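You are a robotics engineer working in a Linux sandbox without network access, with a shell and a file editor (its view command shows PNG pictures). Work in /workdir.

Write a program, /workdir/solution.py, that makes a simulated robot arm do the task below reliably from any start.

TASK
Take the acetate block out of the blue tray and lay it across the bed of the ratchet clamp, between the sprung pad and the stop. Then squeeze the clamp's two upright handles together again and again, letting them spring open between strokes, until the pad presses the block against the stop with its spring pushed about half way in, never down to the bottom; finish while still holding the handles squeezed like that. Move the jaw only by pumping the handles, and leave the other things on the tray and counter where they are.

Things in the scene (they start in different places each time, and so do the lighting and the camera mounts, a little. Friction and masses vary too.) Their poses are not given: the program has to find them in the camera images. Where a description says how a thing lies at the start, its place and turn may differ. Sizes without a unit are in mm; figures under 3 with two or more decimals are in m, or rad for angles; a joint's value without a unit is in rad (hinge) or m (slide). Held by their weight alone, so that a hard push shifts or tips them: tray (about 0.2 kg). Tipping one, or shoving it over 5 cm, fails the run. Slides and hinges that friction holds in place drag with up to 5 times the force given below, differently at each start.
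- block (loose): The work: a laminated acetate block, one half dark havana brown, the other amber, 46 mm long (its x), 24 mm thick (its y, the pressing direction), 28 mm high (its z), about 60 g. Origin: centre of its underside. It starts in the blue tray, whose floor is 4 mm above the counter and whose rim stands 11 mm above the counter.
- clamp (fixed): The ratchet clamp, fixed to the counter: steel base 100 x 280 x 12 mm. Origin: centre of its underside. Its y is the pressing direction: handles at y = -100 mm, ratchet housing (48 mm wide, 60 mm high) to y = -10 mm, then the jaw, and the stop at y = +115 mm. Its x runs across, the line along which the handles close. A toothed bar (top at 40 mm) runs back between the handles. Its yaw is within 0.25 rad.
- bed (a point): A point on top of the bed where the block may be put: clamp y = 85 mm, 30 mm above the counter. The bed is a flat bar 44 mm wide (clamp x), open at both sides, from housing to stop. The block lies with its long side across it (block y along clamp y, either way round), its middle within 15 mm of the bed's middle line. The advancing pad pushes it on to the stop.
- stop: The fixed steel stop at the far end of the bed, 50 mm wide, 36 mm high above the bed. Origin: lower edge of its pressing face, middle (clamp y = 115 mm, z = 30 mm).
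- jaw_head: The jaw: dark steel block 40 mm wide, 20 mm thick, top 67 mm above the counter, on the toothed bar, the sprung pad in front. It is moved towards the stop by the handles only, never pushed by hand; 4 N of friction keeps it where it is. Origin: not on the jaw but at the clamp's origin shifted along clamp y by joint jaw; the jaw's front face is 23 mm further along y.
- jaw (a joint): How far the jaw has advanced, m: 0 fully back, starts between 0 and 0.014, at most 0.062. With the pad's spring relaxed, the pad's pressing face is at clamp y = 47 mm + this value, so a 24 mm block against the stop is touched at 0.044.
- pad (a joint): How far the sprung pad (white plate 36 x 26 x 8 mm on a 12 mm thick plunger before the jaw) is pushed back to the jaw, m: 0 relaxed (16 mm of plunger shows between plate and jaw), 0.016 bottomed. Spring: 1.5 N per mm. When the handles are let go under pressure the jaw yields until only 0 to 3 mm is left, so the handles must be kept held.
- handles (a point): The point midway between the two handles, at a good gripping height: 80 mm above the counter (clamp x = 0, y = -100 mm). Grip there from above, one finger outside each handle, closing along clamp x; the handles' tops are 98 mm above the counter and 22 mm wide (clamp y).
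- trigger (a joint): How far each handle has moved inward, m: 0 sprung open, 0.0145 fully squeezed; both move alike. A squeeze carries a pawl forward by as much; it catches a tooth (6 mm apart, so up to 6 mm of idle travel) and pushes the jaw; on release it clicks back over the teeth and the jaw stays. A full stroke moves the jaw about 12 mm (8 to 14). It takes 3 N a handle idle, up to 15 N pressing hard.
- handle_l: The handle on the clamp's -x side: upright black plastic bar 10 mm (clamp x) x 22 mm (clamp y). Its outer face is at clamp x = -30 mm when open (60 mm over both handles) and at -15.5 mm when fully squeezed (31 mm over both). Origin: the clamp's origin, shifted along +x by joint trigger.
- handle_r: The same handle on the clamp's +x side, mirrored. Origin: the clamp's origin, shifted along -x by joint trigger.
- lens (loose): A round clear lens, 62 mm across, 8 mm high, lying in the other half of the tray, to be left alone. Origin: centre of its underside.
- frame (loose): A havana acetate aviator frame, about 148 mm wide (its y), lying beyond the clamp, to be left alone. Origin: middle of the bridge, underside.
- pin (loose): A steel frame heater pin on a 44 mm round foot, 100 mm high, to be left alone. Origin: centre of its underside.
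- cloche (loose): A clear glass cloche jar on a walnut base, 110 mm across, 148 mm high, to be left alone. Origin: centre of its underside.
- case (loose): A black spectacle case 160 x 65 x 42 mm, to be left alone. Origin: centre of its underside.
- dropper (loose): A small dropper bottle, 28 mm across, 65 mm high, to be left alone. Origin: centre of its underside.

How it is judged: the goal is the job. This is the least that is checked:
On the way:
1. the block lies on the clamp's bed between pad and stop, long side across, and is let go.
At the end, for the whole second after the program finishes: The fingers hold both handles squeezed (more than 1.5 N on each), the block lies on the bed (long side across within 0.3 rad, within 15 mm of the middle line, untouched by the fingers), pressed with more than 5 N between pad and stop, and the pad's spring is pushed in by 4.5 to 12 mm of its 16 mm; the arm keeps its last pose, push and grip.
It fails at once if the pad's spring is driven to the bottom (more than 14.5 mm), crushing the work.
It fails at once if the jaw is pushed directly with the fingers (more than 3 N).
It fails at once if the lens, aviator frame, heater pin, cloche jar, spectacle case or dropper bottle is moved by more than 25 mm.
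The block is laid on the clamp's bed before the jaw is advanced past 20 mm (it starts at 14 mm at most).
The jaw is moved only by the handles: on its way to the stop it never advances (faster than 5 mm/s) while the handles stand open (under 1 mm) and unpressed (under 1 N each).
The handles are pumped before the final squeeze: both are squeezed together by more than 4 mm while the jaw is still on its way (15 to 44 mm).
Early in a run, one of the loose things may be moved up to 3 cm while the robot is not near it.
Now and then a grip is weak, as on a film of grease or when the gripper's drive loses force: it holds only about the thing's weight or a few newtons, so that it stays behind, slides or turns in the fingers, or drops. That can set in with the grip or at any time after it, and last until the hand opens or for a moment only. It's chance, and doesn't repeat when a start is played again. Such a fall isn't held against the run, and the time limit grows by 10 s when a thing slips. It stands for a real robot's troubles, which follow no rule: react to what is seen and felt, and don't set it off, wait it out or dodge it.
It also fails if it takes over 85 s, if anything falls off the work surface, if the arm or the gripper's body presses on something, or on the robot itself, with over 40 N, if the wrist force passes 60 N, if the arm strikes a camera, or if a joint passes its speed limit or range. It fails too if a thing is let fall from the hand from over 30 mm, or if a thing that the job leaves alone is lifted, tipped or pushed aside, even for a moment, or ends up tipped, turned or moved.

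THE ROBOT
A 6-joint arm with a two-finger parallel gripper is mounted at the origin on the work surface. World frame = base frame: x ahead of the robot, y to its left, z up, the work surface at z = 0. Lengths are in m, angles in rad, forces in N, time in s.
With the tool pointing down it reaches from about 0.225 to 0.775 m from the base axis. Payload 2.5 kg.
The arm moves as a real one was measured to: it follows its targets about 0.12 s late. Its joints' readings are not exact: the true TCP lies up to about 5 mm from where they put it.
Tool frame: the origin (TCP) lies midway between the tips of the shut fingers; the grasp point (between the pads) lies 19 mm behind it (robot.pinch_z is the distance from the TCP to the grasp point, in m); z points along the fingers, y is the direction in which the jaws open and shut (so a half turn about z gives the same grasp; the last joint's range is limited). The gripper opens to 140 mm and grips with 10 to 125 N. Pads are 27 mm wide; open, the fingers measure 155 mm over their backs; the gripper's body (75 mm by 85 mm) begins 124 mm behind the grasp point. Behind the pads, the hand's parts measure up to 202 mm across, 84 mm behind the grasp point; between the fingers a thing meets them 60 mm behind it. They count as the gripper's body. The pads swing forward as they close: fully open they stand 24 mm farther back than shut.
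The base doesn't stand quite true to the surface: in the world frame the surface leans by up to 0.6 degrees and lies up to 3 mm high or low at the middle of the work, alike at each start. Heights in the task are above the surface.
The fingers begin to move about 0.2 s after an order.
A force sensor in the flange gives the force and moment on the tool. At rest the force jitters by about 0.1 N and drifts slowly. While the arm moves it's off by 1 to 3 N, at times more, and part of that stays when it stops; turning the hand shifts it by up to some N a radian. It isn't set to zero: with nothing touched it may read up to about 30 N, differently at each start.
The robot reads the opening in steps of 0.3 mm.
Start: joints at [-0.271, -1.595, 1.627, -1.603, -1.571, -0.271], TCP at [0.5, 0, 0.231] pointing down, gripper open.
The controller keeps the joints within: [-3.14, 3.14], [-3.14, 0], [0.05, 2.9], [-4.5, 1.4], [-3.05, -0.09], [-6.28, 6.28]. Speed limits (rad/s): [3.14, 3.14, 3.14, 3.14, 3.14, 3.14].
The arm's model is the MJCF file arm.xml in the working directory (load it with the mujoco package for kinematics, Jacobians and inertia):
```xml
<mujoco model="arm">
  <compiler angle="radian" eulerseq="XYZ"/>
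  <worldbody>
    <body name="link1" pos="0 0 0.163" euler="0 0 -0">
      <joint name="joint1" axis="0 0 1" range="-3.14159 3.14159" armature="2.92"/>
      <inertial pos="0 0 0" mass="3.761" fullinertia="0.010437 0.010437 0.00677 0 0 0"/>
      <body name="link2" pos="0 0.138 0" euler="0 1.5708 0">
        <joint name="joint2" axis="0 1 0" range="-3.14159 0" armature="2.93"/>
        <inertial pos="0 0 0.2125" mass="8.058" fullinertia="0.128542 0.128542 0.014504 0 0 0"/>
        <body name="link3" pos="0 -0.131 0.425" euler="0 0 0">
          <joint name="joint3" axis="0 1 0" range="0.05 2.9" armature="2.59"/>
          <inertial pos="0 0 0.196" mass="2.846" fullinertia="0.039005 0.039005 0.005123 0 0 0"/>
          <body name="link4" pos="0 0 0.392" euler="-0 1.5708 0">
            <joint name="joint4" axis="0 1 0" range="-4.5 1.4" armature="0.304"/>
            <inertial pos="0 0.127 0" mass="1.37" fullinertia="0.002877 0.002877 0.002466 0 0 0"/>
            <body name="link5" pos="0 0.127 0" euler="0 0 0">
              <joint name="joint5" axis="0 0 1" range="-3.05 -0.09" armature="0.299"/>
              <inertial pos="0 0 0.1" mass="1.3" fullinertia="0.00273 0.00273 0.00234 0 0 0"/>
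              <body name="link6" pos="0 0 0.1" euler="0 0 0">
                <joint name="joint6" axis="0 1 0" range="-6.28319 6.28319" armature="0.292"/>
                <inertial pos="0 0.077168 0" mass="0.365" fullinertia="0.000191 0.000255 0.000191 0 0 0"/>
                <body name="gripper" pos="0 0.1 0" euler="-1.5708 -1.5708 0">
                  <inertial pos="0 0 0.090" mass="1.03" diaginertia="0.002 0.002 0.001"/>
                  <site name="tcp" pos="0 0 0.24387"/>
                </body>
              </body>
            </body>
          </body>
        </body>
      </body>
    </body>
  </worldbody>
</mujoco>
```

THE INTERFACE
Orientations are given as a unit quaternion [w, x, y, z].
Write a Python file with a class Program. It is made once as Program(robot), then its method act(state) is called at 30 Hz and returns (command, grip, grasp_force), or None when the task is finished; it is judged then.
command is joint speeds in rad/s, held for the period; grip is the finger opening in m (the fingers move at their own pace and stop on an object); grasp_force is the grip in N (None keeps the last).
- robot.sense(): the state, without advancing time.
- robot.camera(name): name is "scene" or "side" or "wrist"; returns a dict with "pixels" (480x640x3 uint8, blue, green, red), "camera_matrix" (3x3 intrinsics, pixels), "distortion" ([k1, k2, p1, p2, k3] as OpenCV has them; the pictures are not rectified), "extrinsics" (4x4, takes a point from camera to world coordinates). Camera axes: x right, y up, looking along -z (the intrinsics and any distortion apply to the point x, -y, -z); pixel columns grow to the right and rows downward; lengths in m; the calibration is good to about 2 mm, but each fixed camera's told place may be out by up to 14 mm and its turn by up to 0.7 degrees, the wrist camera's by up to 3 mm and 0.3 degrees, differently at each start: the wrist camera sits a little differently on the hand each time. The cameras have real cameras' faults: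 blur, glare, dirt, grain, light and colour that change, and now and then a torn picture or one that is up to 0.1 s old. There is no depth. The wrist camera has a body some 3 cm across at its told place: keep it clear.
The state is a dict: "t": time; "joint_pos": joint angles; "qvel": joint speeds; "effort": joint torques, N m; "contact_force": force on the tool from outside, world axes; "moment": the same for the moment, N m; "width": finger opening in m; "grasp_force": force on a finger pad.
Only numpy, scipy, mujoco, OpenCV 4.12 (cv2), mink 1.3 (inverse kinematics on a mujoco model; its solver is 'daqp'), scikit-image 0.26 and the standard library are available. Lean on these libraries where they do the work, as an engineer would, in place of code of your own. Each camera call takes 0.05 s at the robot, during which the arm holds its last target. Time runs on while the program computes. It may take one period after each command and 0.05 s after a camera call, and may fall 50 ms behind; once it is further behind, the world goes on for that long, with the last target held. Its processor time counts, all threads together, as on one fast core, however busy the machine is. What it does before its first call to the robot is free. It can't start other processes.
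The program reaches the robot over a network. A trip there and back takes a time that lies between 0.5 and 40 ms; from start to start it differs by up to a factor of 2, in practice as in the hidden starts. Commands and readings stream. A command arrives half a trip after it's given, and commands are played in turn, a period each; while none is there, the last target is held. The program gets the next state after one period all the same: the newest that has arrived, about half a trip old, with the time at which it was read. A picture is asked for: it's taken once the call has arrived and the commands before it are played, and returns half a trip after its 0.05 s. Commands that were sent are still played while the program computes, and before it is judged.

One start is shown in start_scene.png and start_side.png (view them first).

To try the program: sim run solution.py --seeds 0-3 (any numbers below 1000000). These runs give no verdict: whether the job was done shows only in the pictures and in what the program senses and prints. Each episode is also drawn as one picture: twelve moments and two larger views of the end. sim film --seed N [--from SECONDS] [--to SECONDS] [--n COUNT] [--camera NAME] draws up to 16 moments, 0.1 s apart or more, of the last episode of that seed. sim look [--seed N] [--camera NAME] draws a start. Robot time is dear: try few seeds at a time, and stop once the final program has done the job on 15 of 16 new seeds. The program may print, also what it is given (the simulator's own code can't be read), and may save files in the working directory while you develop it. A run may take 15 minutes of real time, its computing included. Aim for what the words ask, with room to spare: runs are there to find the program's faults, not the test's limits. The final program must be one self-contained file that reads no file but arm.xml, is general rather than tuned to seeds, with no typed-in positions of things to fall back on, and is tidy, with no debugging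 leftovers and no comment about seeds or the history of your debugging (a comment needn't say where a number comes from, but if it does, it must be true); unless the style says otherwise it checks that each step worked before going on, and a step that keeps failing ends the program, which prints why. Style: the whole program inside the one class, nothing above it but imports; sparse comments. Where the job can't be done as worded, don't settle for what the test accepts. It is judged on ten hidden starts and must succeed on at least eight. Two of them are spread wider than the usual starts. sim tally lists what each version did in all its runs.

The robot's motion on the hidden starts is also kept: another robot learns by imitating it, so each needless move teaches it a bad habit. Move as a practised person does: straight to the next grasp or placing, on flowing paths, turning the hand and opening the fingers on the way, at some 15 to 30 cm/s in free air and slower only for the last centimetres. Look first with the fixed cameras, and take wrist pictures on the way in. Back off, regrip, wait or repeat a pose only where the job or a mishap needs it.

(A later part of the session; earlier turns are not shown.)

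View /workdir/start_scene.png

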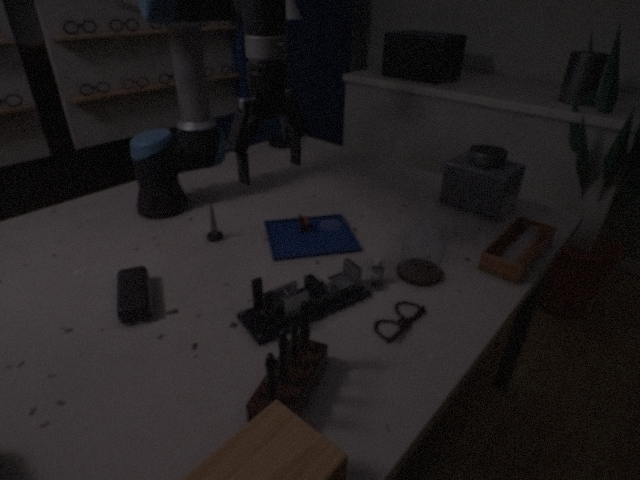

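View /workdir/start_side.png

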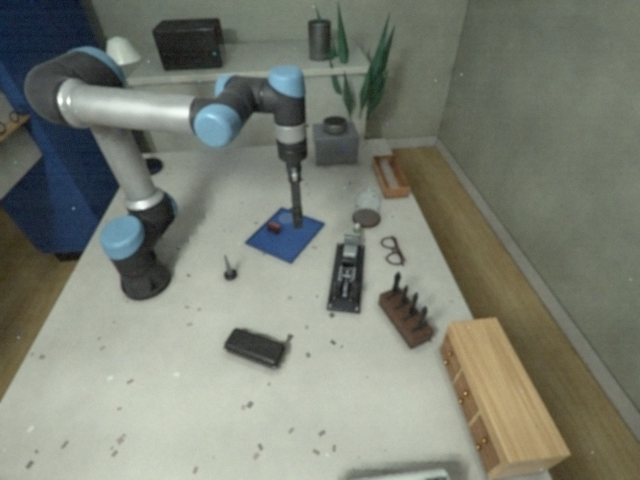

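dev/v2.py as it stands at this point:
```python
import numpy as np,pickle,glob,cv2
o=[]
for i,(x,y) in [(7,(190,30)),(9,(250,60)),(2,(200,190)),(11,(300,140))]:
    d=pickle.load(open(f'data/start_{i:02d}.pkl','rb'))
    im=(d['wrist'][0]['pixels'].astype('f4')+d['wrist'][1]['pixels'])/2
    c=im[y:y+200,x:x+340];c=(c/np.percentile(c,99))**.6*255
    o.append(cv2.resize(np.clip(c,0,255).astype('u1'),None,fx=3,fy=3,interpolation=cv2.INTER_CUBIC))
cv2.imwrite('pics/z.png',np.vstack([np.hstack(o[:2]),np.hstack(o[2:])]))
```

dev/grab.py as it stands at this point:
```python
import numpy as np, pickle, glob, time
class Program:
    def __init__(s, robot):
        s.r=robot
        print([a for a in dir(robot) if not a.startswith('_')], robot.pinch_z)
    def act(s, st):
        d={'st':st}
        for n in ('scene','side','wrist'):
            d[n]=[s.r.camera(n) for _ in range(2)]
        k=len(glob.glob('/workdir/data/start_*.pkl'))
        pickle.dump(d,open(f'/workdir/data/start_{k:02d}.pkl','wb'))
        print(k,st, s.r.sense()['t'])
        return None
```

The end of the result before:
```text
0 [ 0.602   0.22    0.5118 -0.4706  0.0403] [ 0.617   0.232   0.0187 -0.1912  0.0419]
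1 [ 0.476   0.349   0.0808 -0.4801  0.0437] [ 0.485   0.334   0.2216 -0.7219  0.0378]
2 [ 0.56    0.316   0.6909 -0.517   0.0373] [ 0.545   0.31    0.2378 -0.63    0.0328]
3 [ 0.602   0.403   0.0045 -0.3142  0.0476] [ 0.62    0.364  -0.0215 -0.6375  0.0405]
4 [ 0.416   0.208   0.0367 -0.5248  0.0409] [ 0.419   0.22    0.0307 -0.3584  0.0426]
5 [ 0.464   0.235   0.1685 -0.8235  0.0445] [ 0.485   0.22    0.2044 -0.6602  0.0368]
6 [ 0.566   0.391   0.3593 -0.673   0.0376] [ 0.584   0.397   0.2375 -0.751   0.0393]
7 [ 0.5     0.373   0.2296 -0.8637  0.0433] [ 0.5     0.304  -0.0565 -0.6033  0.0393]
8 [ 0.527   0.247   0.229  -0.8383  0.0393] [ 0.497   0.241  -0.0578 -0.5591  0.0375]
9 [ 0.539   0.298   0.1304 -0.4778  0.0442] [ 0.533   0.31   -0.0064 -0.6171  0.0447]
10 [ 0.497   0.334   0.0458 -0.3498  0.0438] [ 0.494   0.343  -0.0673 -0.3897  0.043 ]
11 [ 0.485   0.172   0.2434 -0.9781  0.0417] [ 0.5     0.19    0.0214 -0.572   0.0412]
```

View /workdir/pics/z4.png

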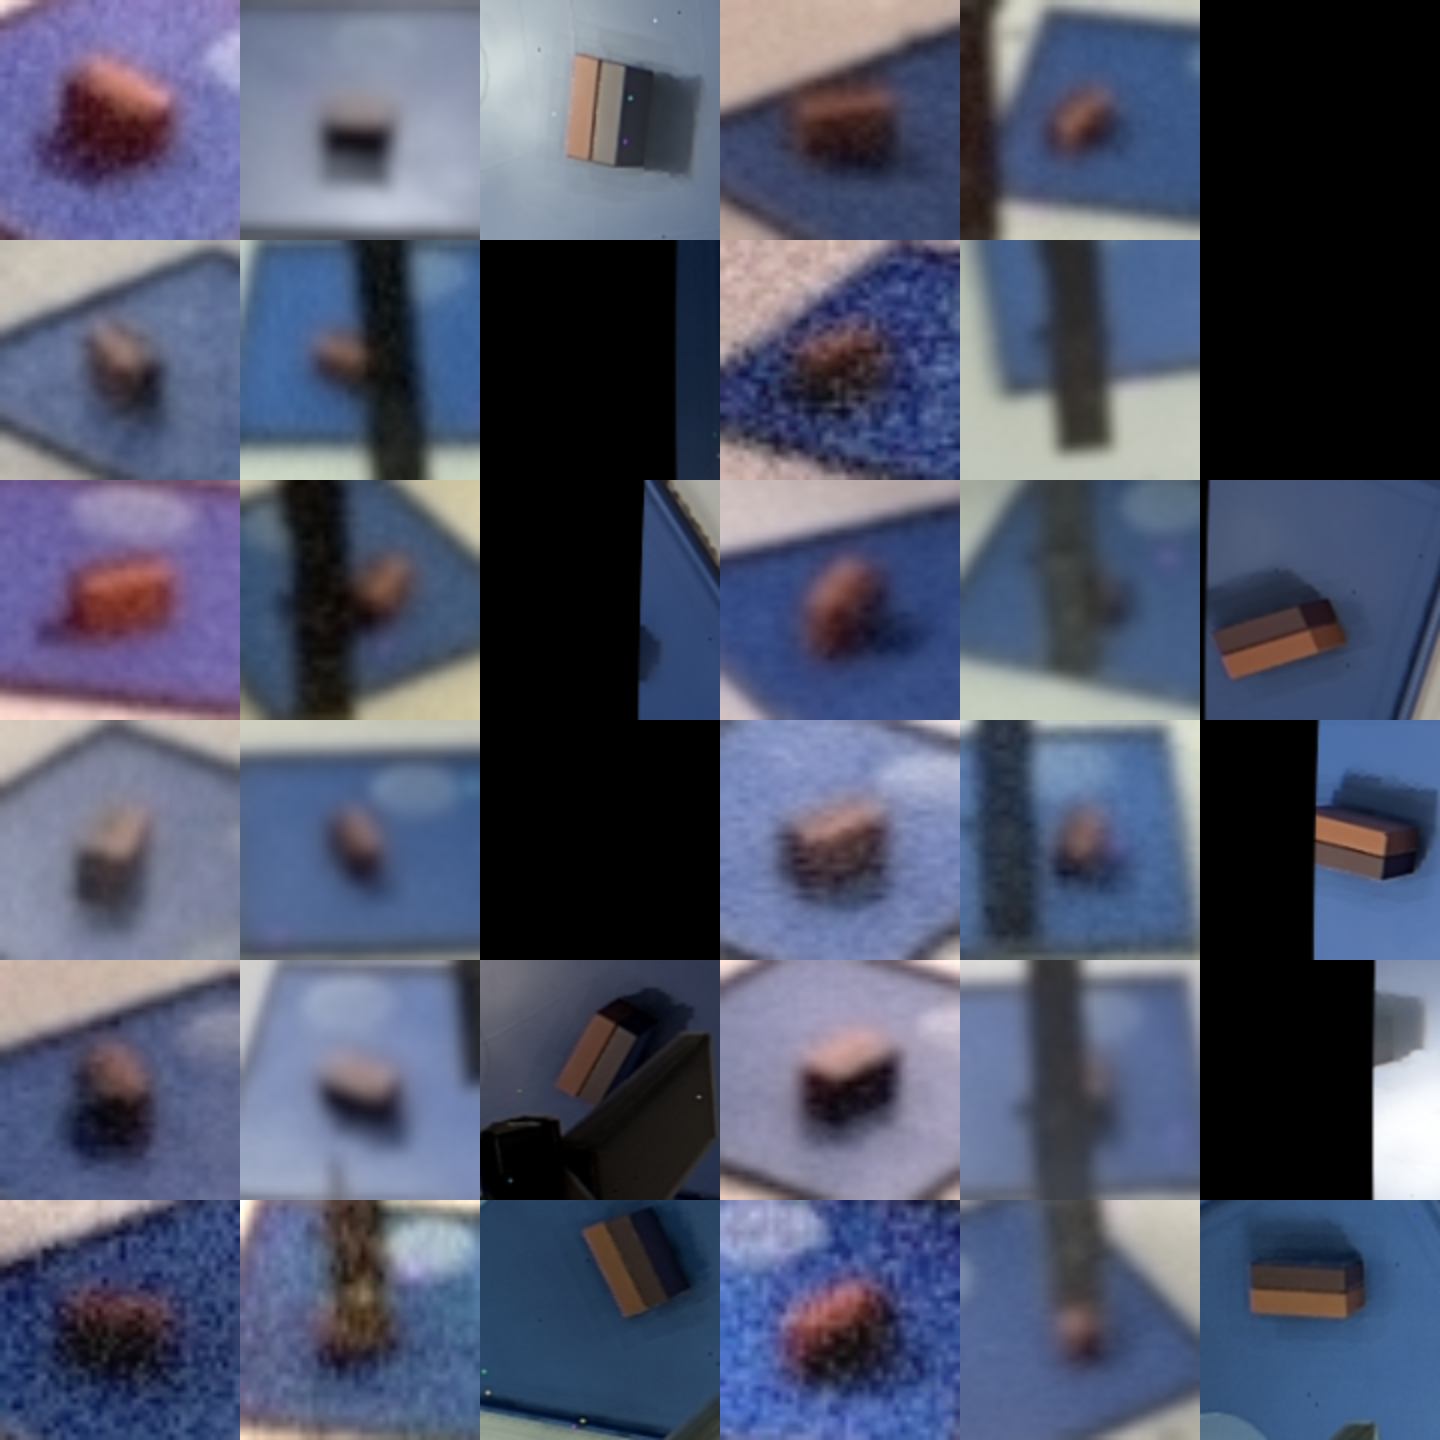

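```bash
cd /workdir; cat > solution.py <<'E'
import itertools
from types import SimpleNamespace

import cv2
import mink
import mujoco
import numpy as np
from scipy.spatial.transform import Rotation


class Program:
    """Lays the block on the clamp's bed, then pumps the handles until the pad is half way in.

    Hand poses are (x, y, z, yaw, tilt) of the TCP; poses of things are (x, y, z, yaw).
    The hand's target is a sum of overlapping minimum-jerk moves. Each step of the job
    is a generator that yields once per control period.
    """

    DT = 1 / 30
    LAG = 0.15
    SPEED = 0.30
    TURN_SPEED = 1.8
    CARRY_Z = 0.135
    BLOCK = np.array([0.046, 0.024, 0.028])
    TRAY_Z = 0.004
    BED_Z = 0.030
    BAR_TAIL = -0.108

    class Failure(Exception):
        pass

    def __init__(self, robot):
        cv2.setNumThreads(1)
        self.robot = robot
        model = mujoco.MjModel.from_xml_path("arm.xml")
        self.arm = mink.Configuration(model)
        self.reading = mink.Configuration(model)
        self.task = mink.FrameTask("tcp", "site", position_cost=1.0, orientation_cost=0.3)
        self.limits = [mink.ConfigurationLimit(model)]
        self.lens_maps = {}
        self.moves = []
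        self.clock = 0.0
        self.grip, self.force = 0.14, 30.0
        self.steps = self.job()

    def act(self, state):
        self.state = state
        try:
            next(self.steps)
        except StopIteration:
            return None
        except self.Failure as why:
            print(f"Stopped: {why}")
            return None
        self.clock += self.DT
        return self.joint_speeds(), self.grip, self.force

    # ---- motion ----

    @staticmethod
    def turn(yaw):
        c, s = np.cos(yaw), np.sin(yaw)
        return np.array([[c, -s, 0], [s, c, 0], [0, 0, 1]])

    def world(self, pose, points):
        return np.asarray(points) @ self.turn(pose[3]).T + pose[:3]

    def local(self, pose, points):
        return (np.asarray(points) - pose[:3]) @ self.turn(pose[3])

    def hand(self):
        self.reading.update(self.state["joint_pos"])
        frame = self.reading.get_transform_frame_to_world("tcp", "site").as_matrix()
        yaw = np.arctan2(frame[0, 1], -frame[1, 1])
        return np.r_[frame[:3, 3], yaw]

    def target(self):
        pose = self.goal.copy()
        self.moves = [m for m in self.moves if self.clock < m[1] + m[2]]
        for step, start, duration in self.moves:
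            s = max(0.0, (self.clock - start) / duration)
            pose -= step * (1 - s ** 3 * (10 - 15 * s + 6 * s * s))
        return pose

    def joint_speeds(self):
        pose = self.target()
        turn = Rotation.from_euler("ZYX", [pose[3], pose[4], np.pi]).as_matrix()
        self.task.set_target(mink.SE3.from_rotation_and_translation(mink.SO3.from_matrix(turn), pose[:3]))
        speeds = mink.solve_ik(self.arm, [self.task], self.DT, "daqp", damping=1e-6, limits=self.limits)
        speeds /= max(1.0, np.abs(speeds).max() / 2.5)
        self.arm.integrate_inplace(speeds, self.DT)
        return speeds

    def duration(self, step):
        length, angle = np.linalg.norm(step[:3]), np.abs(step[3:]).max()
        return max(1.875 * length / self.SPEED, 1.875 * angle / self.TURN_SPEED, 2.6 * np.sqrt(length),
                   0.9 * np.sqrt(angle), 0.25)

    def move(self, xy=None, z=None, yaw=None, tilt=None, delay=0.0, until=0.0):
        """Adds a move of the named coordinates and returns the time at which it ends."""
        goal = self.goal.copy()
        for index, value in ((slice(0, 2), xy), (2, z), (3, yaw), (4, tilt)):
            if value is not None:
                goal[index] = value
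        step, start = goal - self.goal, self.clock + max(delay, 0.0)
        duration = max(self.duration(step), until - start)
        self.moves.append((step, start, duration))
        self.goal = goal
        return start + duration

    def halt(self):
        self.goal, self.moves = self.target(), []

    def until(self, time):
        while self.clock < time:
            yield

    def wait(self, seconds):
        yield from self.until(self.clock + seconds)

    # ---- pictures ----

    def picture(self, name):
        shot = self.robot.camera(name)
        matrix, pose = np.array(shot["camera_matrix"]), np.array(shot["extrinsics"])
        if name not in self.lens_maps:
            self.lens_maps[name] = cv2.initUndistortRectifyMap(
                matrix, np.array(shot["distortion"]), None, matrix, shot["pixels"].shape[1::-1], cv2.CV_16SC2)
        pixels = cv2.medianBlur(shot["pixels"], 3)
        image = cv2.remap(pixels, *self.lens_maps[name], cv2.INTER_LINEAR, borderMode=cv2.BORDER_REPLICATE)
        image = image.astype(np.float32)
        level = np.median(image[::8, ::8])
        return SimpleNamespace(image=image, log=cv2.log(image + np.float32(2 + 0.1 * level)), eye=pose[:3, 3],
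                               matrix=matrix @ np.diag([1, -1, -1]) @ np.linalg.inv(pose)[:3])

    @staticmethod
    def project(view, points):
        h = np.asarray(points) @ view.matrix[:, :3].T + view.matrix[:, 3]
        return h[..., :2] / h[..., 2:]

    @staticmethod
    def in_frame(pixels, margin):
        return ((pixels > margin) & (pixels < np.array([640, 480]) - margin)).all(-1)

    @staticmethod
    def sample(image, pixels):
        pixels = pixels.astype(np.float32)
        return cv2.remap(image, pixels, None, cv2.INTER_LINEAR, borderMode=cv2.BORDER_REPLICATE)

    def from_above(self, view, image, corner, size, step):
        """The picture as a map of the level plane through corner, step metres to a cell."""
        plane = np.array([[step, 0, corner[0]], [0, step, corner[1]], [0, 0, corner[2]], [0, 0, 1]])
        return cv2.warpPerspective(image, view.matrix @ plane, size, flags=cv2.INTER_LINEAR | cv2.WARP_INVERSE_MAP,
                                   borderMode=cv2.BORDER_REPLICATE)

    def counter_map(self, view, z, step=0.004):
        """The arm's reach seen from above, in colours relative to the counter's."""
        corner = np.array([0.2, -0.55, z])
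        top = self.from_above(view, cv2.GaussianBlur(view.image, (0, 0), 0.8), corner, (165, 290), step)
        return np.log(top / (np.median(top[::3, ::3], (0, 1)) + 1e-3) + 0.05).astype(np.float32), corner, step

    def spot_block(self, view):
        """The reddest spot in the blue tray: its place and how well it stands out."""
        top, corner, step = self.counter_map(view, self.TRAY_Z + self.BLOCK[2] / 2)
        red = cv2.GaussianBlur(top[..., 2] - top[..., 0], (0, 0), 1.6)
        blue = (red < 0.5 * cv2.blur(red, (25, 25)).min()).astype(np.uint8)
        blue = cv2.morphologyEx(blue, cv2.MORPH_OPEN, np.ones((4, 4)))
        blue = cv2.morphologyEx(blue, cv2.MORPH_CLOSE, np.ones((11, 11)))
        outlines = cv2.findContours(blue, cv2.RETR_EXTERNAL, cv2.CHAIN_APPROX_SIMPLE)[0]
        if not outlines:
            return None, 0.0
        tray = cv2.fillConvexPoly(np.zeros_like(blue), cv2.convexHull(max(outlines, key=cv2.contourArea)), 1)
        tray = cv2.erode(tray, np.ones((9, 9)))
        if tray.sum() * step ** 2 < 0.008:
            return None, 0.0
        _, peak, _, cell = cv2.minMaxLoc(red, tray)
        return np.r_[corner[:2] + step * np.array(cell), self.TRAY_Z], peak - np.median(red[tray > 0])

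    def spot_clamp(self, view):
        """The best match for the clamp's dark base: its pose and the match's quality."""
        top, corner, step = self.counter_map(view, 0.012)
        light = top.max(2)
        counter = cv2.GaussianBlur(cv2.morphologyEx(light, cv2.MORPH_CLOSE, np.ones((45, 45))), (0, 0), 6)
        dark = np.clip((counter - light - 0.1) / 0.6, 0, 1)
        rows, cols = np.mgrid[-46:47, -34:35] * step
        matches = []
        for yaw in np.linspace(-0.42, 0.42, 15):
            x, y = cols * np.cos(yaw) + rows * np.sin(yaw), rows * np.cos(yaw) - cols * np.sin(yaw)
            base = (abs(x) < 0.05) & (abs(y) < 0.14)
            around = (abs(x) < 0.07) & (abs(y) < 0.16) & ~base & ((abs(x) > 0.04) | (y < 0))
            base &= (abs(x) > 0.028) | (y < -0.115)
            kernel = (base / base.sum() - around / around.sum()).astype(np.float32)
            _, peak, _, cell = cv2.minMaxLoc(cv2.filter2D(dark, -1, kernel))
            matches.append((np.r_[corner[:2] + step * np.array(cell), 0, yaw], peak))
        return max(matches, key=lambda match: match[1])

    # ---- fitting edge models; a row is a point, its edge's direction and a weight ----

    @staticmethod
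    def line(a, b, weight=1.0, spacing=0.005):
        a, b = np.array(a, float), np.array(b, float)
        length = np.linalg.norm(b - a)
        count = max(2, round(length / spacing))
        points = a + (b - a) * ((np.arange(count) + 0.5) / count)[:, None]
        return np.c_[points, np.tile((b - a) / length, (count, 1)), np.full(count, weight)]

    def edge_pixels(self, view, pose, edges):
        """Where the edge points show, and the normals to their left as seen from above."""
        pixels = self.project(view, self.world(pose, edges[:, :3]))
        along = self.project(view, self.world(pose, edges[:, :3] + 1e-3 * edges[:, 3:6])) - pixels
        return pixels, along[:, ::-1] * [1, -1] / (np.linalg.norm(along, axis=1, keepdims=True) + 1e-9)

    def contrast(self, image, pixels, normals, reach=1.0):
        """Edge strength, 0 to 1: signed in a grey image, unsigned in a colour one."""
        rise = self.sample(image, pixels + reach * normals) - self.sample(image, pixels - reach * normals)
        if image.ndim == 3:
            rise = np.linalg.norm(rise, axis=-1)
        return np.maximum(rise, 0) / (abs(rise) + 0.25) * self.in_frame(pixels, 4)

    def refine(self, view, image, pose, edges, z_spread, reaches=(4, 2.5, 1.5)):
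        """Pulls the model on to the nearest strong edges; returns the pose and the mean edge strength."""
        pose, z = np.array(pose, float), pose[2]
        for reach in reaches:
            pixels, normals = self.edge_pixels(view, pose, edges)
            shifts = np.linspace(-reach, reach, 25)
            strength = self.contrast(image, pixels[:, None] + shifts[:, None] * normals[:, None], normals[:, None])
            best = (strength * (1 - 0.3 * (shifts / reach) ** 2)).argmax(1)
            gaps, trust = shifts[best], strength.max(1) * edges[:, 6]
            slopes = np.stack([((self.project(view, self.world(pose + 1e-4 * unit, edges[:, :3])) - pixels)
                                * normals).sum(1) / 1e-4 for unit in np.eye(4)], 1)
            hold = np.diag([1e4, 1e4, 4 / z_spread ** 2, 1e2])
            step = np.zeros(4)
            for _ in range(5):
                weights = trust / (1 + ((gaps - slopes @ step) / (0.4 * reach)) ** 2) ** 2
                step = np.linalg.solve(slopes.T * weights @ slopes + hold,
                                       slopes.T * weights @ gaps + hold[2] * (z - pose[2]))
            pose += step
        pixels, normals = self.edge_pixels(view, pose, edges)
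        seen = edges[:, 6] * self.in_frame(pixels, 4)
        return pose, self.contrast(image, pixels[None], normals[None])[0] @ seen / max(seen.sum(), 1.0)

    def slide(self, view, image, pose, edges, axis, shifts, reach=1.0):
        """The model's edge strength at each of the shifts along one of its own axes."""
        normals = self.edge_pixels(view, pose, edges)[1]
        points = edges[:, :3] + shifts[:, None, None] * np.eye(3)[axis]
        pixels = self.project(view, self.world(pose, points))
        return self.contrast(image, pixels, normals[None], reach) @ edges[:, 6]

    def clamp_edges(self, eye):
        """The clamp's fixed edges, each running with its brighter side on the left."""
        def face(x0, x1, y0, y1, z, weight=1.0):
            corners = [(x0, y0, z), (x1, y0, z), (x1, y1, z), (x0, y1, z)]
            return [self.line(corners[i], corners[(i + 1) % 4], weight, 0.004) for i in range(4)]

        edges = []
        for side in (-1, 1):
            z = 0.0 if side * eye[0] > 0.05 else 0.012
            edges.append(self.line((side * 0.05, side * 0.138, z), (side * 0.05, -side * 0.138, z), 1, 0.006))
            z = 0.0 if side * eye[1] > 0.14 else 0.012
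            edges.append(self.line((-side * 0.048, side * 0.14, z), (side * 0.048, side * 0.14, z)))
            edges += face(side * 0.021 - 0.003, side * 0.021 + 0.003, -0.066, -0.010, 0.060)
            edges.append(self.line((side * 0.022, 0.088 - side * 0.024, 0.03), (side * 0.022, 0.088 + side * 0.024, 0.03)))
            for end in (-0.13, 0.13):
                c, s = np.cos(np.arange(8) * np.pi / 4), np.sin(np.arange(8) * np.pi / 4)
                edges.append(np.c_[side * 0.04 + 0.005 * c, end + 0.005 * s, 0.015 + 0 * c, -s, c, 0 * c, 1 + 0 * c])
        edges += face(-0.025, 0.025, 0.115, 0.128, 0.066, 0.5)
        return np.vstack(edges)

    def fit_clamp(self, view, guess, spread):
        """The clamp's pose near the guess in a wrist picture, and the fit's quality."""
        grey = cv2.GaussianBlur(view.log.mean(2), (0, 0), 0.7)
        soft = cv2.GaussianBlur(grey, (0, 0), 1.2)
        edges = self.clamp_edges(self.local(guess, view.eye))
        edges = edges[self.in_frame(self.edge_pixels(view, guess, edges)[0], -20)]
        lengthwise = abs(edges[:, 4]) > 0.9
        if lengthwise.sum() < 30 or (~lengthwise).sum() < 12:
            return guess, 0.0
        shifts = np.arange(-spread, spread, 0.001)
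        turned = [guess + [0, 0, 0, turn] for turn in np.linspace(-2, 2, 9) * spread]
        scores = np.array([self.slide(view, soft, pose, edges[lengthwise], 0, shifts, 2) for pose in turned])
        turn, shift = np.unravel_index(scores.argmax(), scores.shape)
        pose = turned[turn]
        pose[:3] = self.world(pose, [shifts[shift], 0, 0])
        shift = self.slide(view, soft, pose, edges[~lengthwise], 1, shifts, 2).argmax()
        pose[:3] = self.world(pose, [0, shifts[shift], 0])
        return self.refine(view, grey, pose, edges, 0.004)

    def block_model(self, eye, rest):
        """Visible edges and amber surface points of the block, turned by rest and standing on z = 0."""
        half = self.BLOCK / 2
        centre = np.array([0, 0, abs(rest[2]) @ half])
        eye = (eye - centre) @ rest
        facing = lambda axis, side: side * eye[axis] > half[axis]
        edges, amber = [], []
        for along, i, j in ((0, 1, 2), (1, 0, 2), (2, 1, 0)):
            for u, v in itertools.product((-1, 1) if along == 1 else (-1, 0, 1), (-1, 1)):
                if facing(j, v) or (u and facing(i, u)):
                    end = np.zeros(3)
                    end[[i, j]] = u * half[i], v * half[j]
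                    reach = half * np.eye(3)[along]
                    edges.append(self.line(end - reach, end + reach))
        for axis, side in ((0, -1), (0, 1), (1, 1), (2, -1), (2, 1)):
            if side * eye[axis] > 0.4 * np.linalg.norm(eye):
                spots = np.array(list(itertools.product((-0.8, 0, 0.8), (0.25, 0.75), (-0.7, 0, 0.7)))) * half
                spots[:, axis] = side * half[axis]
                amber.append(spots)
        edges = np.vstack(edges)
        amber = np.vstack(amber) @ rest.T + centre if amber else np.zeros((0, 3))
        return np.c_[edges[:, :3] @ rest.T + centre, edges[:, 3:6] @ rest.T, edges[:, 6]], amber

    def fit_block(self, view, guess, radius, rest=np.eye(3), z_spread=0.002):
        """The block's pose within radius of the guess in a wrist picture, and the fit's quality."""
        middle = guess[:3] + [0, 0, 0.02]
        scale = 450 / np.linalg.norm(view.eye - middle)
        pixel = self.project(view, middle)
        if not self.in_frame(pixel, 0):
            return None, 0.0
        colour = cv2.GaussianBlur(view.log, (0, 0), 0.7)
        red = cv2.blur(colour[..., 2] - colour[..., 0], (5, 5))
        near = cv2.circle(np.zeros(red.shape, np.uint8), pixel.astype(int), int(radius * scale), 1, -1)
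        _, peak, _, spot = cv2.minMaxLoc(red, near)
        ground = np.median(red[near > 0][::7])
        warm = np.clip((red - ground) / max(peak - ground, 0.4), 0, 1)
        labels = cv2.connectedComponents((warm > 0.8 * warm[spot[::-1]]).astype(np.uint8))[1]
        spot = np.argwhere(labels == labels[spot[::-1]]).mean(0)[::-1]
        rays = view.matrix[:2] - spot[:, None] * view.matrix[2]
        place = np.r_[np.linalg.solve(rays[:, :2], -rays[:, 2] * (guess[2] + 0.024) - rays[:, 3]), guess[2]]

        size, step = 48, 0.001 * scale
        grid = spot + step * np.stack(np.meshgrid(*[np.arange(-size, size + 1)] * 2), -1)
        patch = cv2.GaussianBlur(self.sample(colour, grid), (0, 0), 1.0)
        du, dv = (cv2.Sobel(patch, -1, *order, scale=0.5) for order in ((1, 0), (0, 1)))
        rises = np.array([np.linalg.norm(du * np.cos(a) + dv * np.sin(a), axis=2) for a in np.arange(12) * np.pi / 12])
        layers = np.concatenate([rises / (rises + 0.25), self.sample(warm, grid)[None]])
        windows = np.lib.stride_tricks.sliding_window_view(layers, (19, 19), (1, 2))

        def tally(layer, pixels):
            cells = np.clip(np.rint((pixels - spot) / step).astype(int) + size - 9, 0, 2 * size - 18)
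            return windows[layer, cells[:, 1], cells[:, 0]].mean(0) if len(cells) else 0.0

        options = []
        for yaw in np.arange(36) * np.pi / 18:
            pose = np.r_[place, yaw]
            pose[:3] = self.world(pose, -0.006 * rest[:, 1] * [1, 1, 0])
            edges, amber = self.block_model(self.local(pose, view.eye), rest)
            pixels, normals = self.edge_pixels(view, pose, edges)
            bins = np.rint(np.arctan2(normals[:, 1], normals[:, 0]) * 12 / np.pi).astype(int) % 12
            score = tally(bins, pixels) + 0.5 * tally(12, self.project(view, self.world(pose, amber)))
            shift = (np.array(np.unravel_index(score.argmax(), score.shape))[::-1] - 9) * step
            seen = self.project(view, pose[:3] + [0, 0, 0.024]) + shift
            rays = view.matrix[:2] - seen[:, None] * view.matrix[2]
            pose[:2] = np.linalg.solve(rays[:, :2], -rays[:, 2] * (pose[2] + 0.024) - rays[:, 3])
            options.append((score.max(), pose, edges, amber))
        fits = []
        for _, pose, edges, amber in sorted(options, key=lambda option: -option[0])[:2]:
            pose, quality = self.refine(view, colour, pose, edges, z_spread)
            fits.append((pose, quality))
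        return max(fits, key=lambda fit: fit[1])

    # ---- the job ----

    def job(self):
        self.arm.update(self.state["joint_pos"])
        self.goal = np.r_[self.hand(), 0.0]
        scene, side, wrist = (self.picture(name) for name in ("scene", "side", "wrist"))
        place, q = self.spot_block(scene)
        self.clamp, q2 = self.spot_clamp(side)
        print("coarse", place, q, self.clamp, q2)
        clamp, q = self.fit_clamp(wrist, self.clamp, 0.035)
        print("clamp", clamp, q)
        if q > 0.3:
            self.clamp = clamp
        across = self.clamp[3] + np.pi / 2

        self.grip = 0.08
        end = self.move(place[:2], self.CARRY_Z)
        yield from self.until(end - 0.7)
        block, q = self.fit_block(self.picture("wrist"), place, 0.06)
        print("block", block, q)
        yaw = (block[3] + np.pi / 2 - across / 2 + np.pi / 2) % np.pi + across / 2 - np.pi / 2
        end = self.move(block[:2], yaw=yaw, until=end)
        end = self.move(z=0.07, delay=end - self.clock - 0.6)
        yield from self.until(end)
        block, q = self.fit_block(self.picture("wrist"), block, 0.05)
        print("block", block, q)
        yaw += (block[3] + np.pi / 2 - yaw + np.pi / 2) % np.pi - np.pi / 2
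        self.move(block[:2], yaw=yaw)
        yield from self.until(self.move(z=0.015) + 0.1)
        self.picture("wrist")
        self.grip = 0.03
        yield from self.wait(0.9)
        self.picture("wrist")
        self.move(z=self.CARRY_Z)
        end = self.move(self.world(self.clamp, [0, 0.088, 0])[:2], yaw=across, delay=0.35)
        yield from self.until(end - 0.8)
        print("clamp", *self.fit_clamp(self.picture("wrist"), self.clamp, 0.035))
        yield from self.until(end - 0.1)
        clamp, q = self.fit_clamp(self.picture("wrist"), self.clamp, 0.035)
        print("clamp", clamp, q)
        if q > 0.25:
            self.clamp = clamp
        across = self.clamp[3] + np.pi / 2
        self.move(self.world(self.clamp, [0, 0.088, 0])[:2], yaw=across)
        yield from self.until(self.move(z=self.clamp[2] + 0.041 + 0.008) + 0.1)
        self.picture("wrist")
        zero = self.state["contact_force"].copy()
        for _ in range(40):
            self.goal[2] -= 0.015 * self.DT
            yield
            if self.state["contact_force"][2] - zero[2] > 3:
                break
        print("touch", self.hand(), self.goal)
        self.goal[2] = self.hand()[2]
        self.grip = 0.08
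        yield from self.wait(0.6)
        self.picture("wrist")
        end = self.move(self.world(self.clamp, [0, -0.1, 0])[:2], self.clamp[2] + 0.06)
        yield from self.wait(0.5)
        self.picture("wrist")
        yield from self.until(end + 0.2)
        clamp, q = self.fit_clamp(self.picture("wrist"), self.clamp, 0.01)
        print("clamp", clamp, q)
        yield from self.until(self.move(self.world(clamp, [0, -0.1, 0])[:2]) + 0.2)
        self.force = 30
        zero = self.state["contact_force"].copy()
        for width in (0.03, 0.066, 0.03, 0.066, 0.044, 0.066):
            for k in range(45):
                self.grip += np.clip(width - self.grip, -0.0012, 0.0025)
                push = self.state["contact_force"] - zero
                side = self.turn(self.clamp[3])[:, 0]
                self.goal[:3] += side * np.clip(push @ side * 0.0005, -0.005, 0.005) * self.DT
                yield
            self.picture("wrist")
E
cat > dev/mk.py <<'E'
import sys
src=open('/workdir/solution.py').read()
src+='''

_Base=Program
class Program(_Base):
    def __init__(s, robot):
        import pickle
        np.set_printoptions(precision=4,suppress=True,linewidth=160)
        s._log=dict(st=[],pics=[],pr=[])
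        class R:
            pinch_z=robot.pinch_z
            def sense(_): return robot.sense()
            def camera(_,n):
                c=robot.camera(n); s._log['pics'].append(dict(c,name=n,t=s.state['t'],width=s.state['width'],q=s.state['joint_pos'],clamp=np.array(getattr(s,'clamp',None)))); return c
        super().__init__(R())
    def _dump(s):
        import pickle
        key=int(abs(s._log['st'][0]['contact_force'][0])*1e4)
        print('log',key,'t',s.state['t'])
        pickle.dump(s._log,open(f'/workdir/data/run_{key}.pkl','wb'))
    def act(s, st):
        try:
            r=super().act(st)
        except Exception:
            s._dump(); raise
        s._log['st'].append(dict(st,grip=s.grip,force=s.force,target=s.target(),hand=s.hand(),clock=s.clock))
        if r is None: s._dump()
        return r
'''
open('/workdir/dev/rec.py','w').write(src)
E
cat > dev/off.py <<'E'
import sys,os;sys.path.insert(0,'/workdir');os.chdir('/workdir')
import numpy as np,pickle,glob,cv2,time
from solution import Program
np.set_printoptions(precision=4,suppress=True,linewidth=160)
class R:
    pinch_z=.0188
    def camera(s,n): return s.c
r=R();P=Program(r)
def V(c,n=None):
    r.c=c;return P.picture(n or c['name'])
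def draw(v,pose,edges,im=None,col=(0,255,0),k=2):
    if im is None: im=cv2.resize(np.clip((v.image/np.percentile(v.image,99))**.7*255,0,255).astype('u1'),None,fx=k,fy=k)
    u,n=P.edge_pixels(v,pose,edges)
    for a in (u+.5)*k-.5: cv2.circle(im,(int(round(a[0])),int(round(a[1]))),1,col,-1)
    return im
def sheet(ims,n,f='pics/z.png'):
    ims=list(ims)
    while len(ims)%n: ims.append(ims[0]*0)
    cv2.imwrite(f,np.vstack([np.hstack(ims[i:i+n]) for i in range(0,len(ims),n)]))
E
cat > dev/t1.py <<'E'
from off import *
o=[]
for i,f in enumerate(sorted(glob.glob('data/start_*.pkl'))):
    d=pickle.load(open(f,'rb'));T=[time.process_time()];tick=lambda:T.append(time.process_time())
    sc,sd,w=[V(d[n][0],n) for n in('scene','side','wrist')];tick()
    b,qb=P.spot_block(sc);tick();c,qc=P.spot_clamp(sd);tick();c2,q2=P.fit_clamp(w,c,.035);tick();b2,q3=P.fit_block(w,b,.06);tick()
    print(i,b,round(qb,2),c2,c2-c,round(qc,2),round(q2,2),b2,round(q3,2),(np.diff(T)*1e3).round())
    im=draw(w,c2,P.clamp_edges(P.local(c2,w.eye)))
    if b2 is not None: draw(w,b2,P.block_model(P.local(b2,w.eye),np.eye(3))[0],im)
    o.append(cv2.resize(im[:720],None,fx=.55,fy=.55,interpolation=cv2.INTER_AREA))
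sheet(o,3,'pics/t1.png')
E
python dev/t1.py
```

View /workdir/pics/t1.png

```text
0 [0.6   0.218 0.004] 0.99 [ 0.4625 -0.203  -0.0012 -0.21  ] [-0.0095  0.007  -0.0012 -0.03  ] 0.57 0.59 [0.6053 0.2144 0.004  6.0697] 0.55 [29.  4. 40. 19. 33.]
1 [0.48  0.346 0.004] 0.58 [ 0.6873 -0.0344 -0.0007 -0.0648] [ 0.0033  0.0276 -0.0007 -0.0048] 0.82 0.7 None 0.0 [13.  3. 39. 13.  0.]
2 [0.564 0.314 0.004] 1.21 [ 0.4233 -0.0278 -0.0009  0.0374] [-0.0047  0.0222 -0.0009  0.0374] 0.8 0.59 None 0.0 [ 9.  3. 39. 18.  0.]
3 [0.604 0.398 0.004] 0.33 [ 0.6414 -0.0993  0.0001  0.0074] [0.0094 0.0187 0.0001 0.0074] 0.8 0.52 None 0.0 [ 9.  3. 40. 19.  0.]
4 [0.416 0.206 0.004] 0.58 [ 0.4708 -0.1669 -0.0024 -0.0476] [ 0.0108  0.0151 -0.0024 -0.0476] 0.43 0.59 [0.4312 0.202  0.0039 5.7178] 0.65 [ 8.  3. 38. 19. 28.]
5 [0.468 0.23  0.004] 0.98 [ 0.6465 -0.1925 -0.0018 -0.2064] [ 0.0105  0.0135 -0.0018 -0.0264] 0.76 0.56 [0.4947 0.2112 0.0039 0.3511] 0.65 [ 7.  3. 39. 17. 28.]
6 [0.568 0.39  0.004] 1.0 [ 0.4921 -0.0354 -0.0001 -0.0637] [-0.0079 -0.0014 -0.0001 -0.0037] 0.78 0.52 None 0.0 [ 9.  3. 39. 18.  0.]
7 [0.5   0.37  0.004] 1.13 [ 0.5769 -0.027   0.0001 -0.2333] [0.0129 0.003  0.0001 0.0067] 0.8 0.6 None 0.0 [ 8.  3. 40. 18.  0.]
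8 [0.528 0.246 0.004] 1.06 [ 0.4381 -0.1664  0.0003  0.1492] [-0.0019  0.0236  0.0003 -0.0308] 0.78 0.42 [0.5084 0.2676 0.0039 1.8673] 0.64 [ 7.  3. 40. 19. 29.]
9 [0.54  0.294 0.004] 0.61 [ 0.5574 -0.0811 -0.0017 -0.1767] [ 0.0054 -0.0031 -0.0017  0.0033] 0.73 0.64 [0.5382 0.2807 0.0039 4.4714] 0.63 [10.  3. 42. 19. 29.]
10 [0.5   0.33  0.004] 0.39 [ 0.5273 -0.1885 -0.0001  0.1332] [ 0.0113  0.0055 -0.0001 -0.0468] 0.52 0.62 None 0.0 [ 8.  3. 42. 19.  0.]
11 [0.488 0.17  0.004] 1.23 [ 0.4744 -0.1296 -0.0003 -0.2404] [-0.0056  0.0044 -0.0003 -0.0004] 0.68 0.52 [0.5022 0.1755 0.0039 1.5275] 0.54 [ 9.  3. 41. 18. 27.]
```

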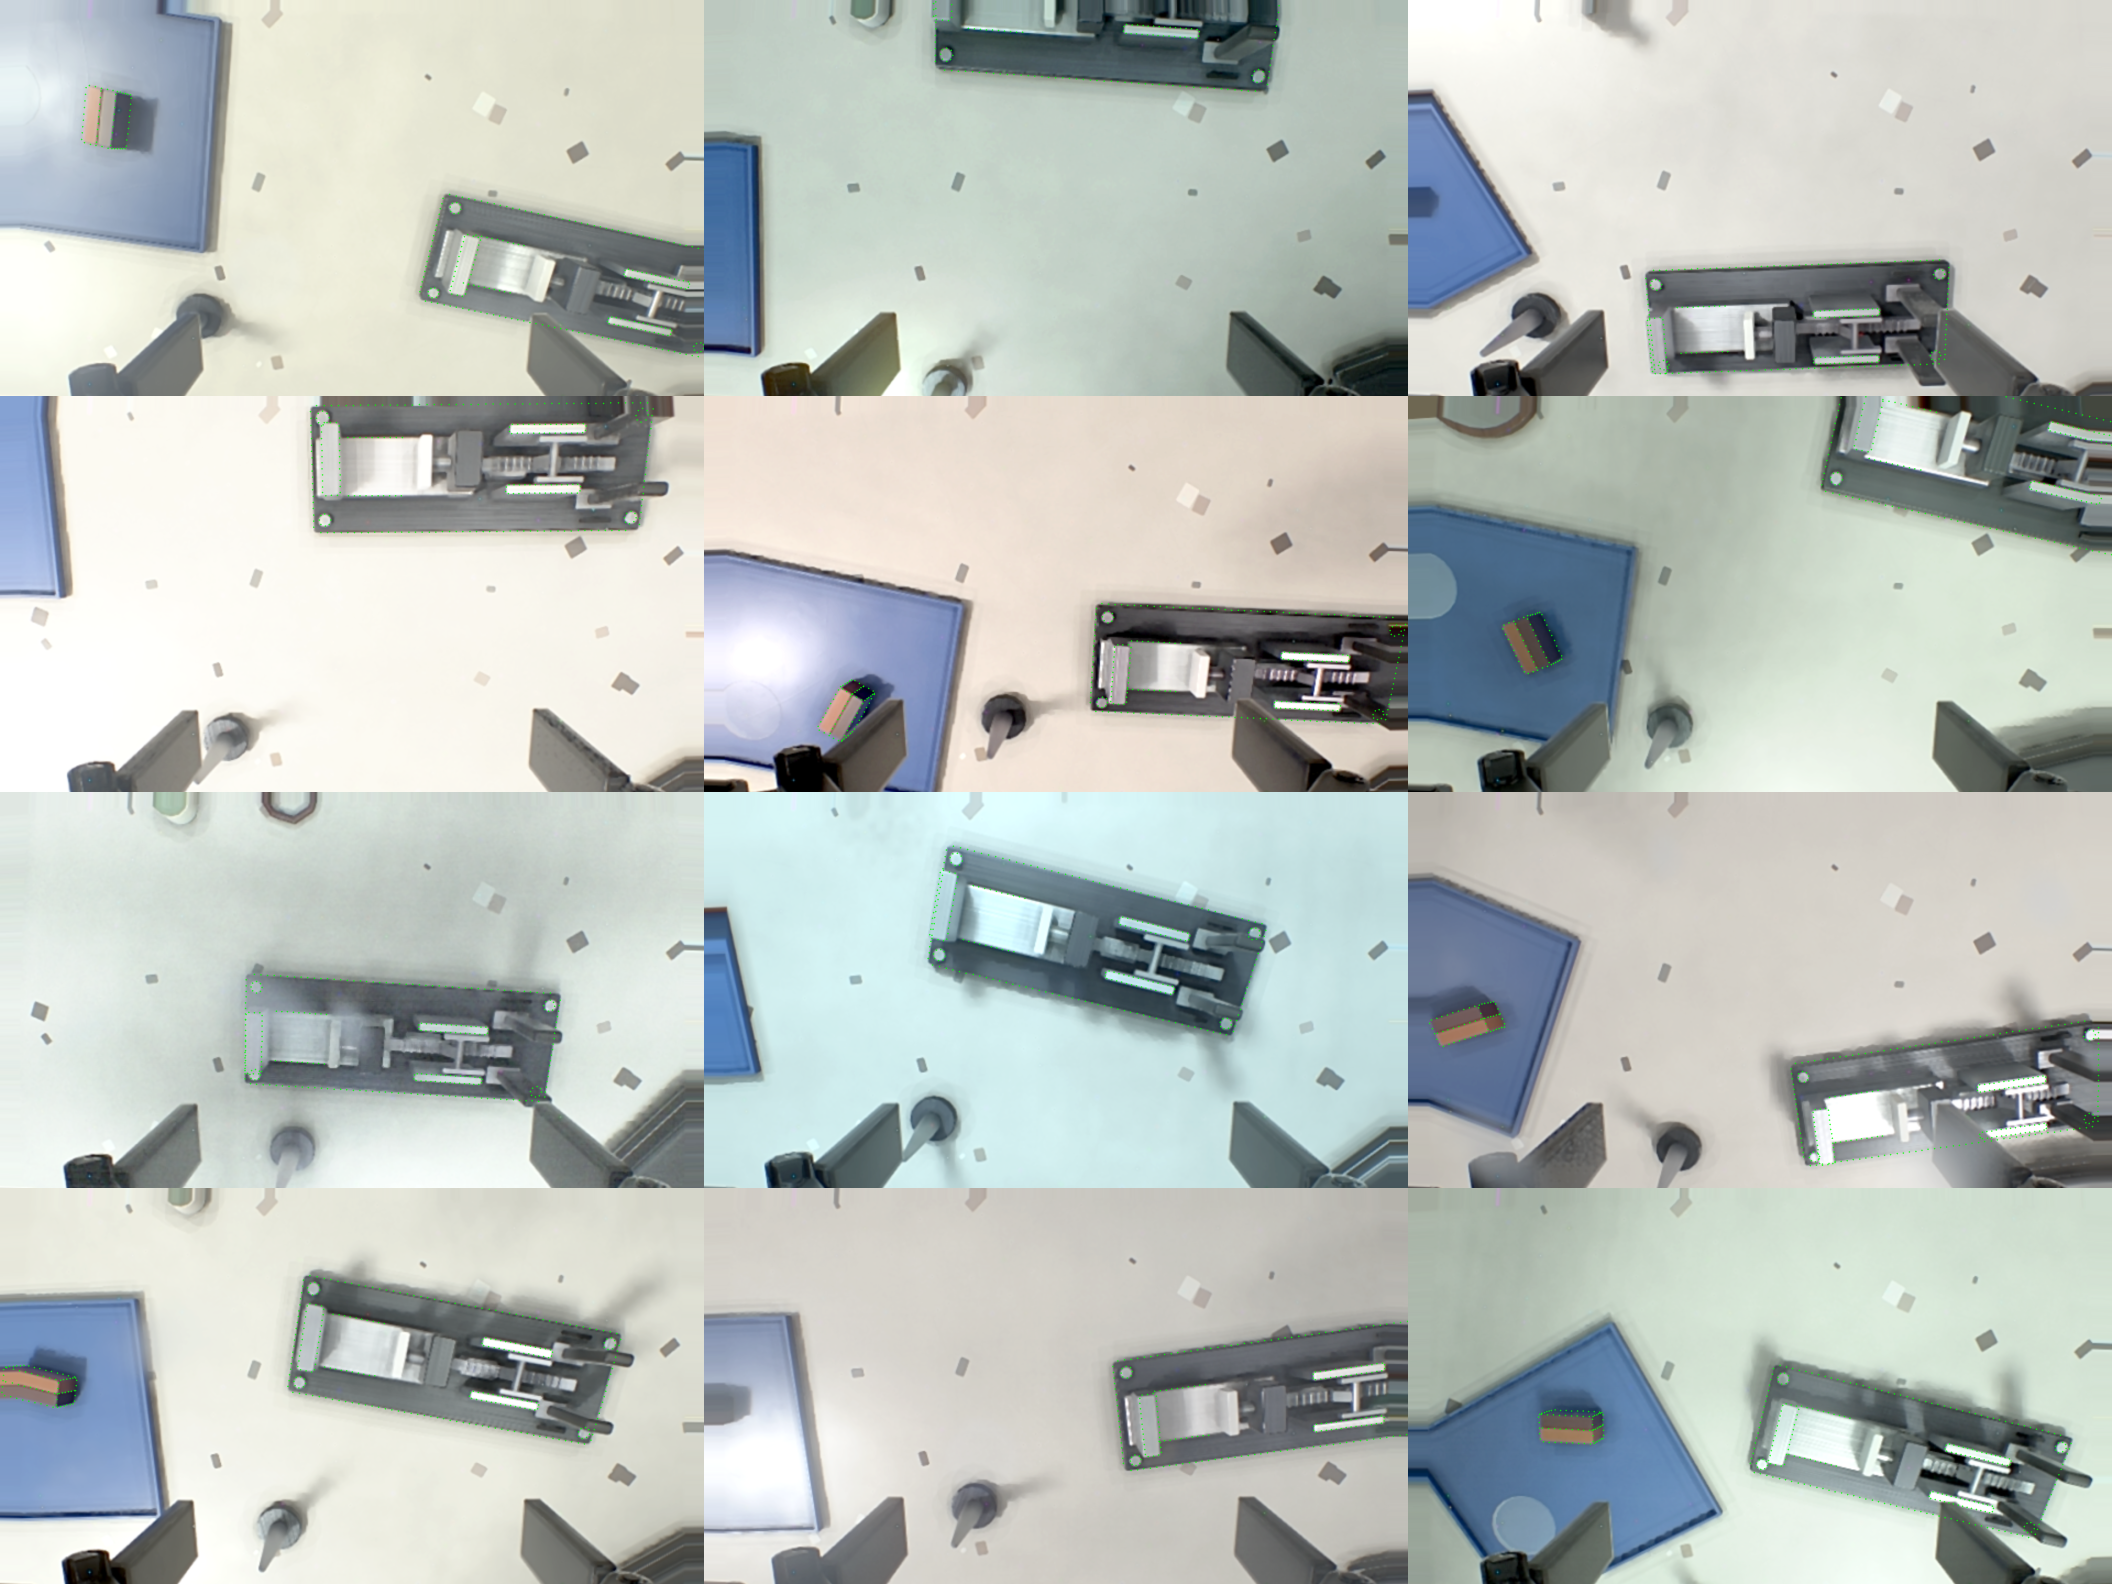

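```bash
cd /workdir; python - <<'E'
s=open('solution.py').read()
a=s.index('        matrix, pose = np.array(shot["camera_matrix"])');b=s.index('        image = image.astype')
s=s[:a]+'''        if name not in self.lenses:
            lens = np.array(shot["camera_matrix"]), np.array(shot["distortion"])
            matrix = cv2.getOptimalNewCameraMatrix(*lens, self.FRAME, 0)[0]
            self.lenses[name] = matrix, cv2.initUndistortRectifyMap(*lens, None, matrix, self.FRAME, cv2.CV_16SC2)
        (matrix, maps), pose = self.lenses[name], np.array(shot["extrinsics"])
        image = cv2.remap(cv2.medianBlur(shot["pixels"], 3), *maps, cv2.INTER_LINEAR, borderMode=cv2.BORDER_REPLICATE)
'''+s[b:]
s=s.replace('self.lens_maps = {}','self.lenses = {}').replace('    LAG = 0.15\n','    FRAME = (640, 480)\n    LAG = 0.15\n')
s=s.replace('''    @staticmethod
    def in_frame(pixels, margin):''','''    def in_frame(self, pixels, margin):''').replace('np.array([640, 480])','np.array(self.FRAME)')
open('solution.py','w').write(s)
E
python dev/mk.py; time sim run dev/rec.py --seeds 0-1
```

```text
seed 0: ran (22.2 s)
  peaks (forces smoothed over 0.04 s; joint_speed as a share of its limit): {'wrist_N': 17.64, 'joint_speed': 0.47}
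  printed:
    coarse [0.604 0.398 0.004] 0.32830647 [ 0.632 -0.118  0.     0.   ] 0.8007574677467346
    clamp [ 0.6414 -0.0993 -0.0001  0.0075] 0.6487701851780989
    block [0.6216 0.3639 0.004  5.016 ] 0.5614031241834163
    block [0.6222 0.3627 0.0035 4.998 ] 0.5240382739696009
    clamp [ 0.6493 -0.1113 -0.0006  0.0379] 0.34098363537377735
    clamp [ 0.6431 -0.1008  0.0001  0.0058] 0.4894567589583824
    touch [ 0.6425 -0.0128  0.0422  1.5766] [ 0.6426 -0.0128  0.0406  1.5766  0.    ]
    clamp [ 0.6442 -0.1006 -0.      0.0066] 0.46881243110335663
    log 59708 t 20.85
seed 1: ran (22.14 s)
  peaks (forces smoothed over 0.04 s; joint_speed as a share of its limit): {'wrist_N': 20.77, 'joint_speed': 0.53}
  printed:
    coarse [0.48  0.346 0.004] 0.5768653 [ 0.684 -0.062  0.    -0.06 ] 0.8051149249076843
    clamp [ 0.6873 -0.0343 -0.0004 -0.0648] 0.7218843183274997
    block [0.4758 0.3562 0.0039 2.5711] 0.5930553913116455
    block [0.4744 0.3542 0.0035 2.5445] 0.6134742354524547
    clamp [ 0.6841 -0.0371 -0.0013 -0.0727] 0.3394533274641957
    clamp [ 0.6854 -0.0369 -0.0006 -0.0682] 0.539301913048365
    touch [0.6915 0.0509 0.0422 1.5026] [0.6914 0.0509 0.0404 1.5026 0.    ]
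    clamp [ 0.6864 -0.0369 -0.0007 -0.0657] 0.5879604631343728
    log 14907 t 20.7833
seed 0 drawn, picture: /workdir/pics/film_14_0.png
seed 1 drawn, picture: /workdir/pics/film_14_1.png
2 run

real	0m41.861s
user	0m0.033s
sys	0m0.001s
```

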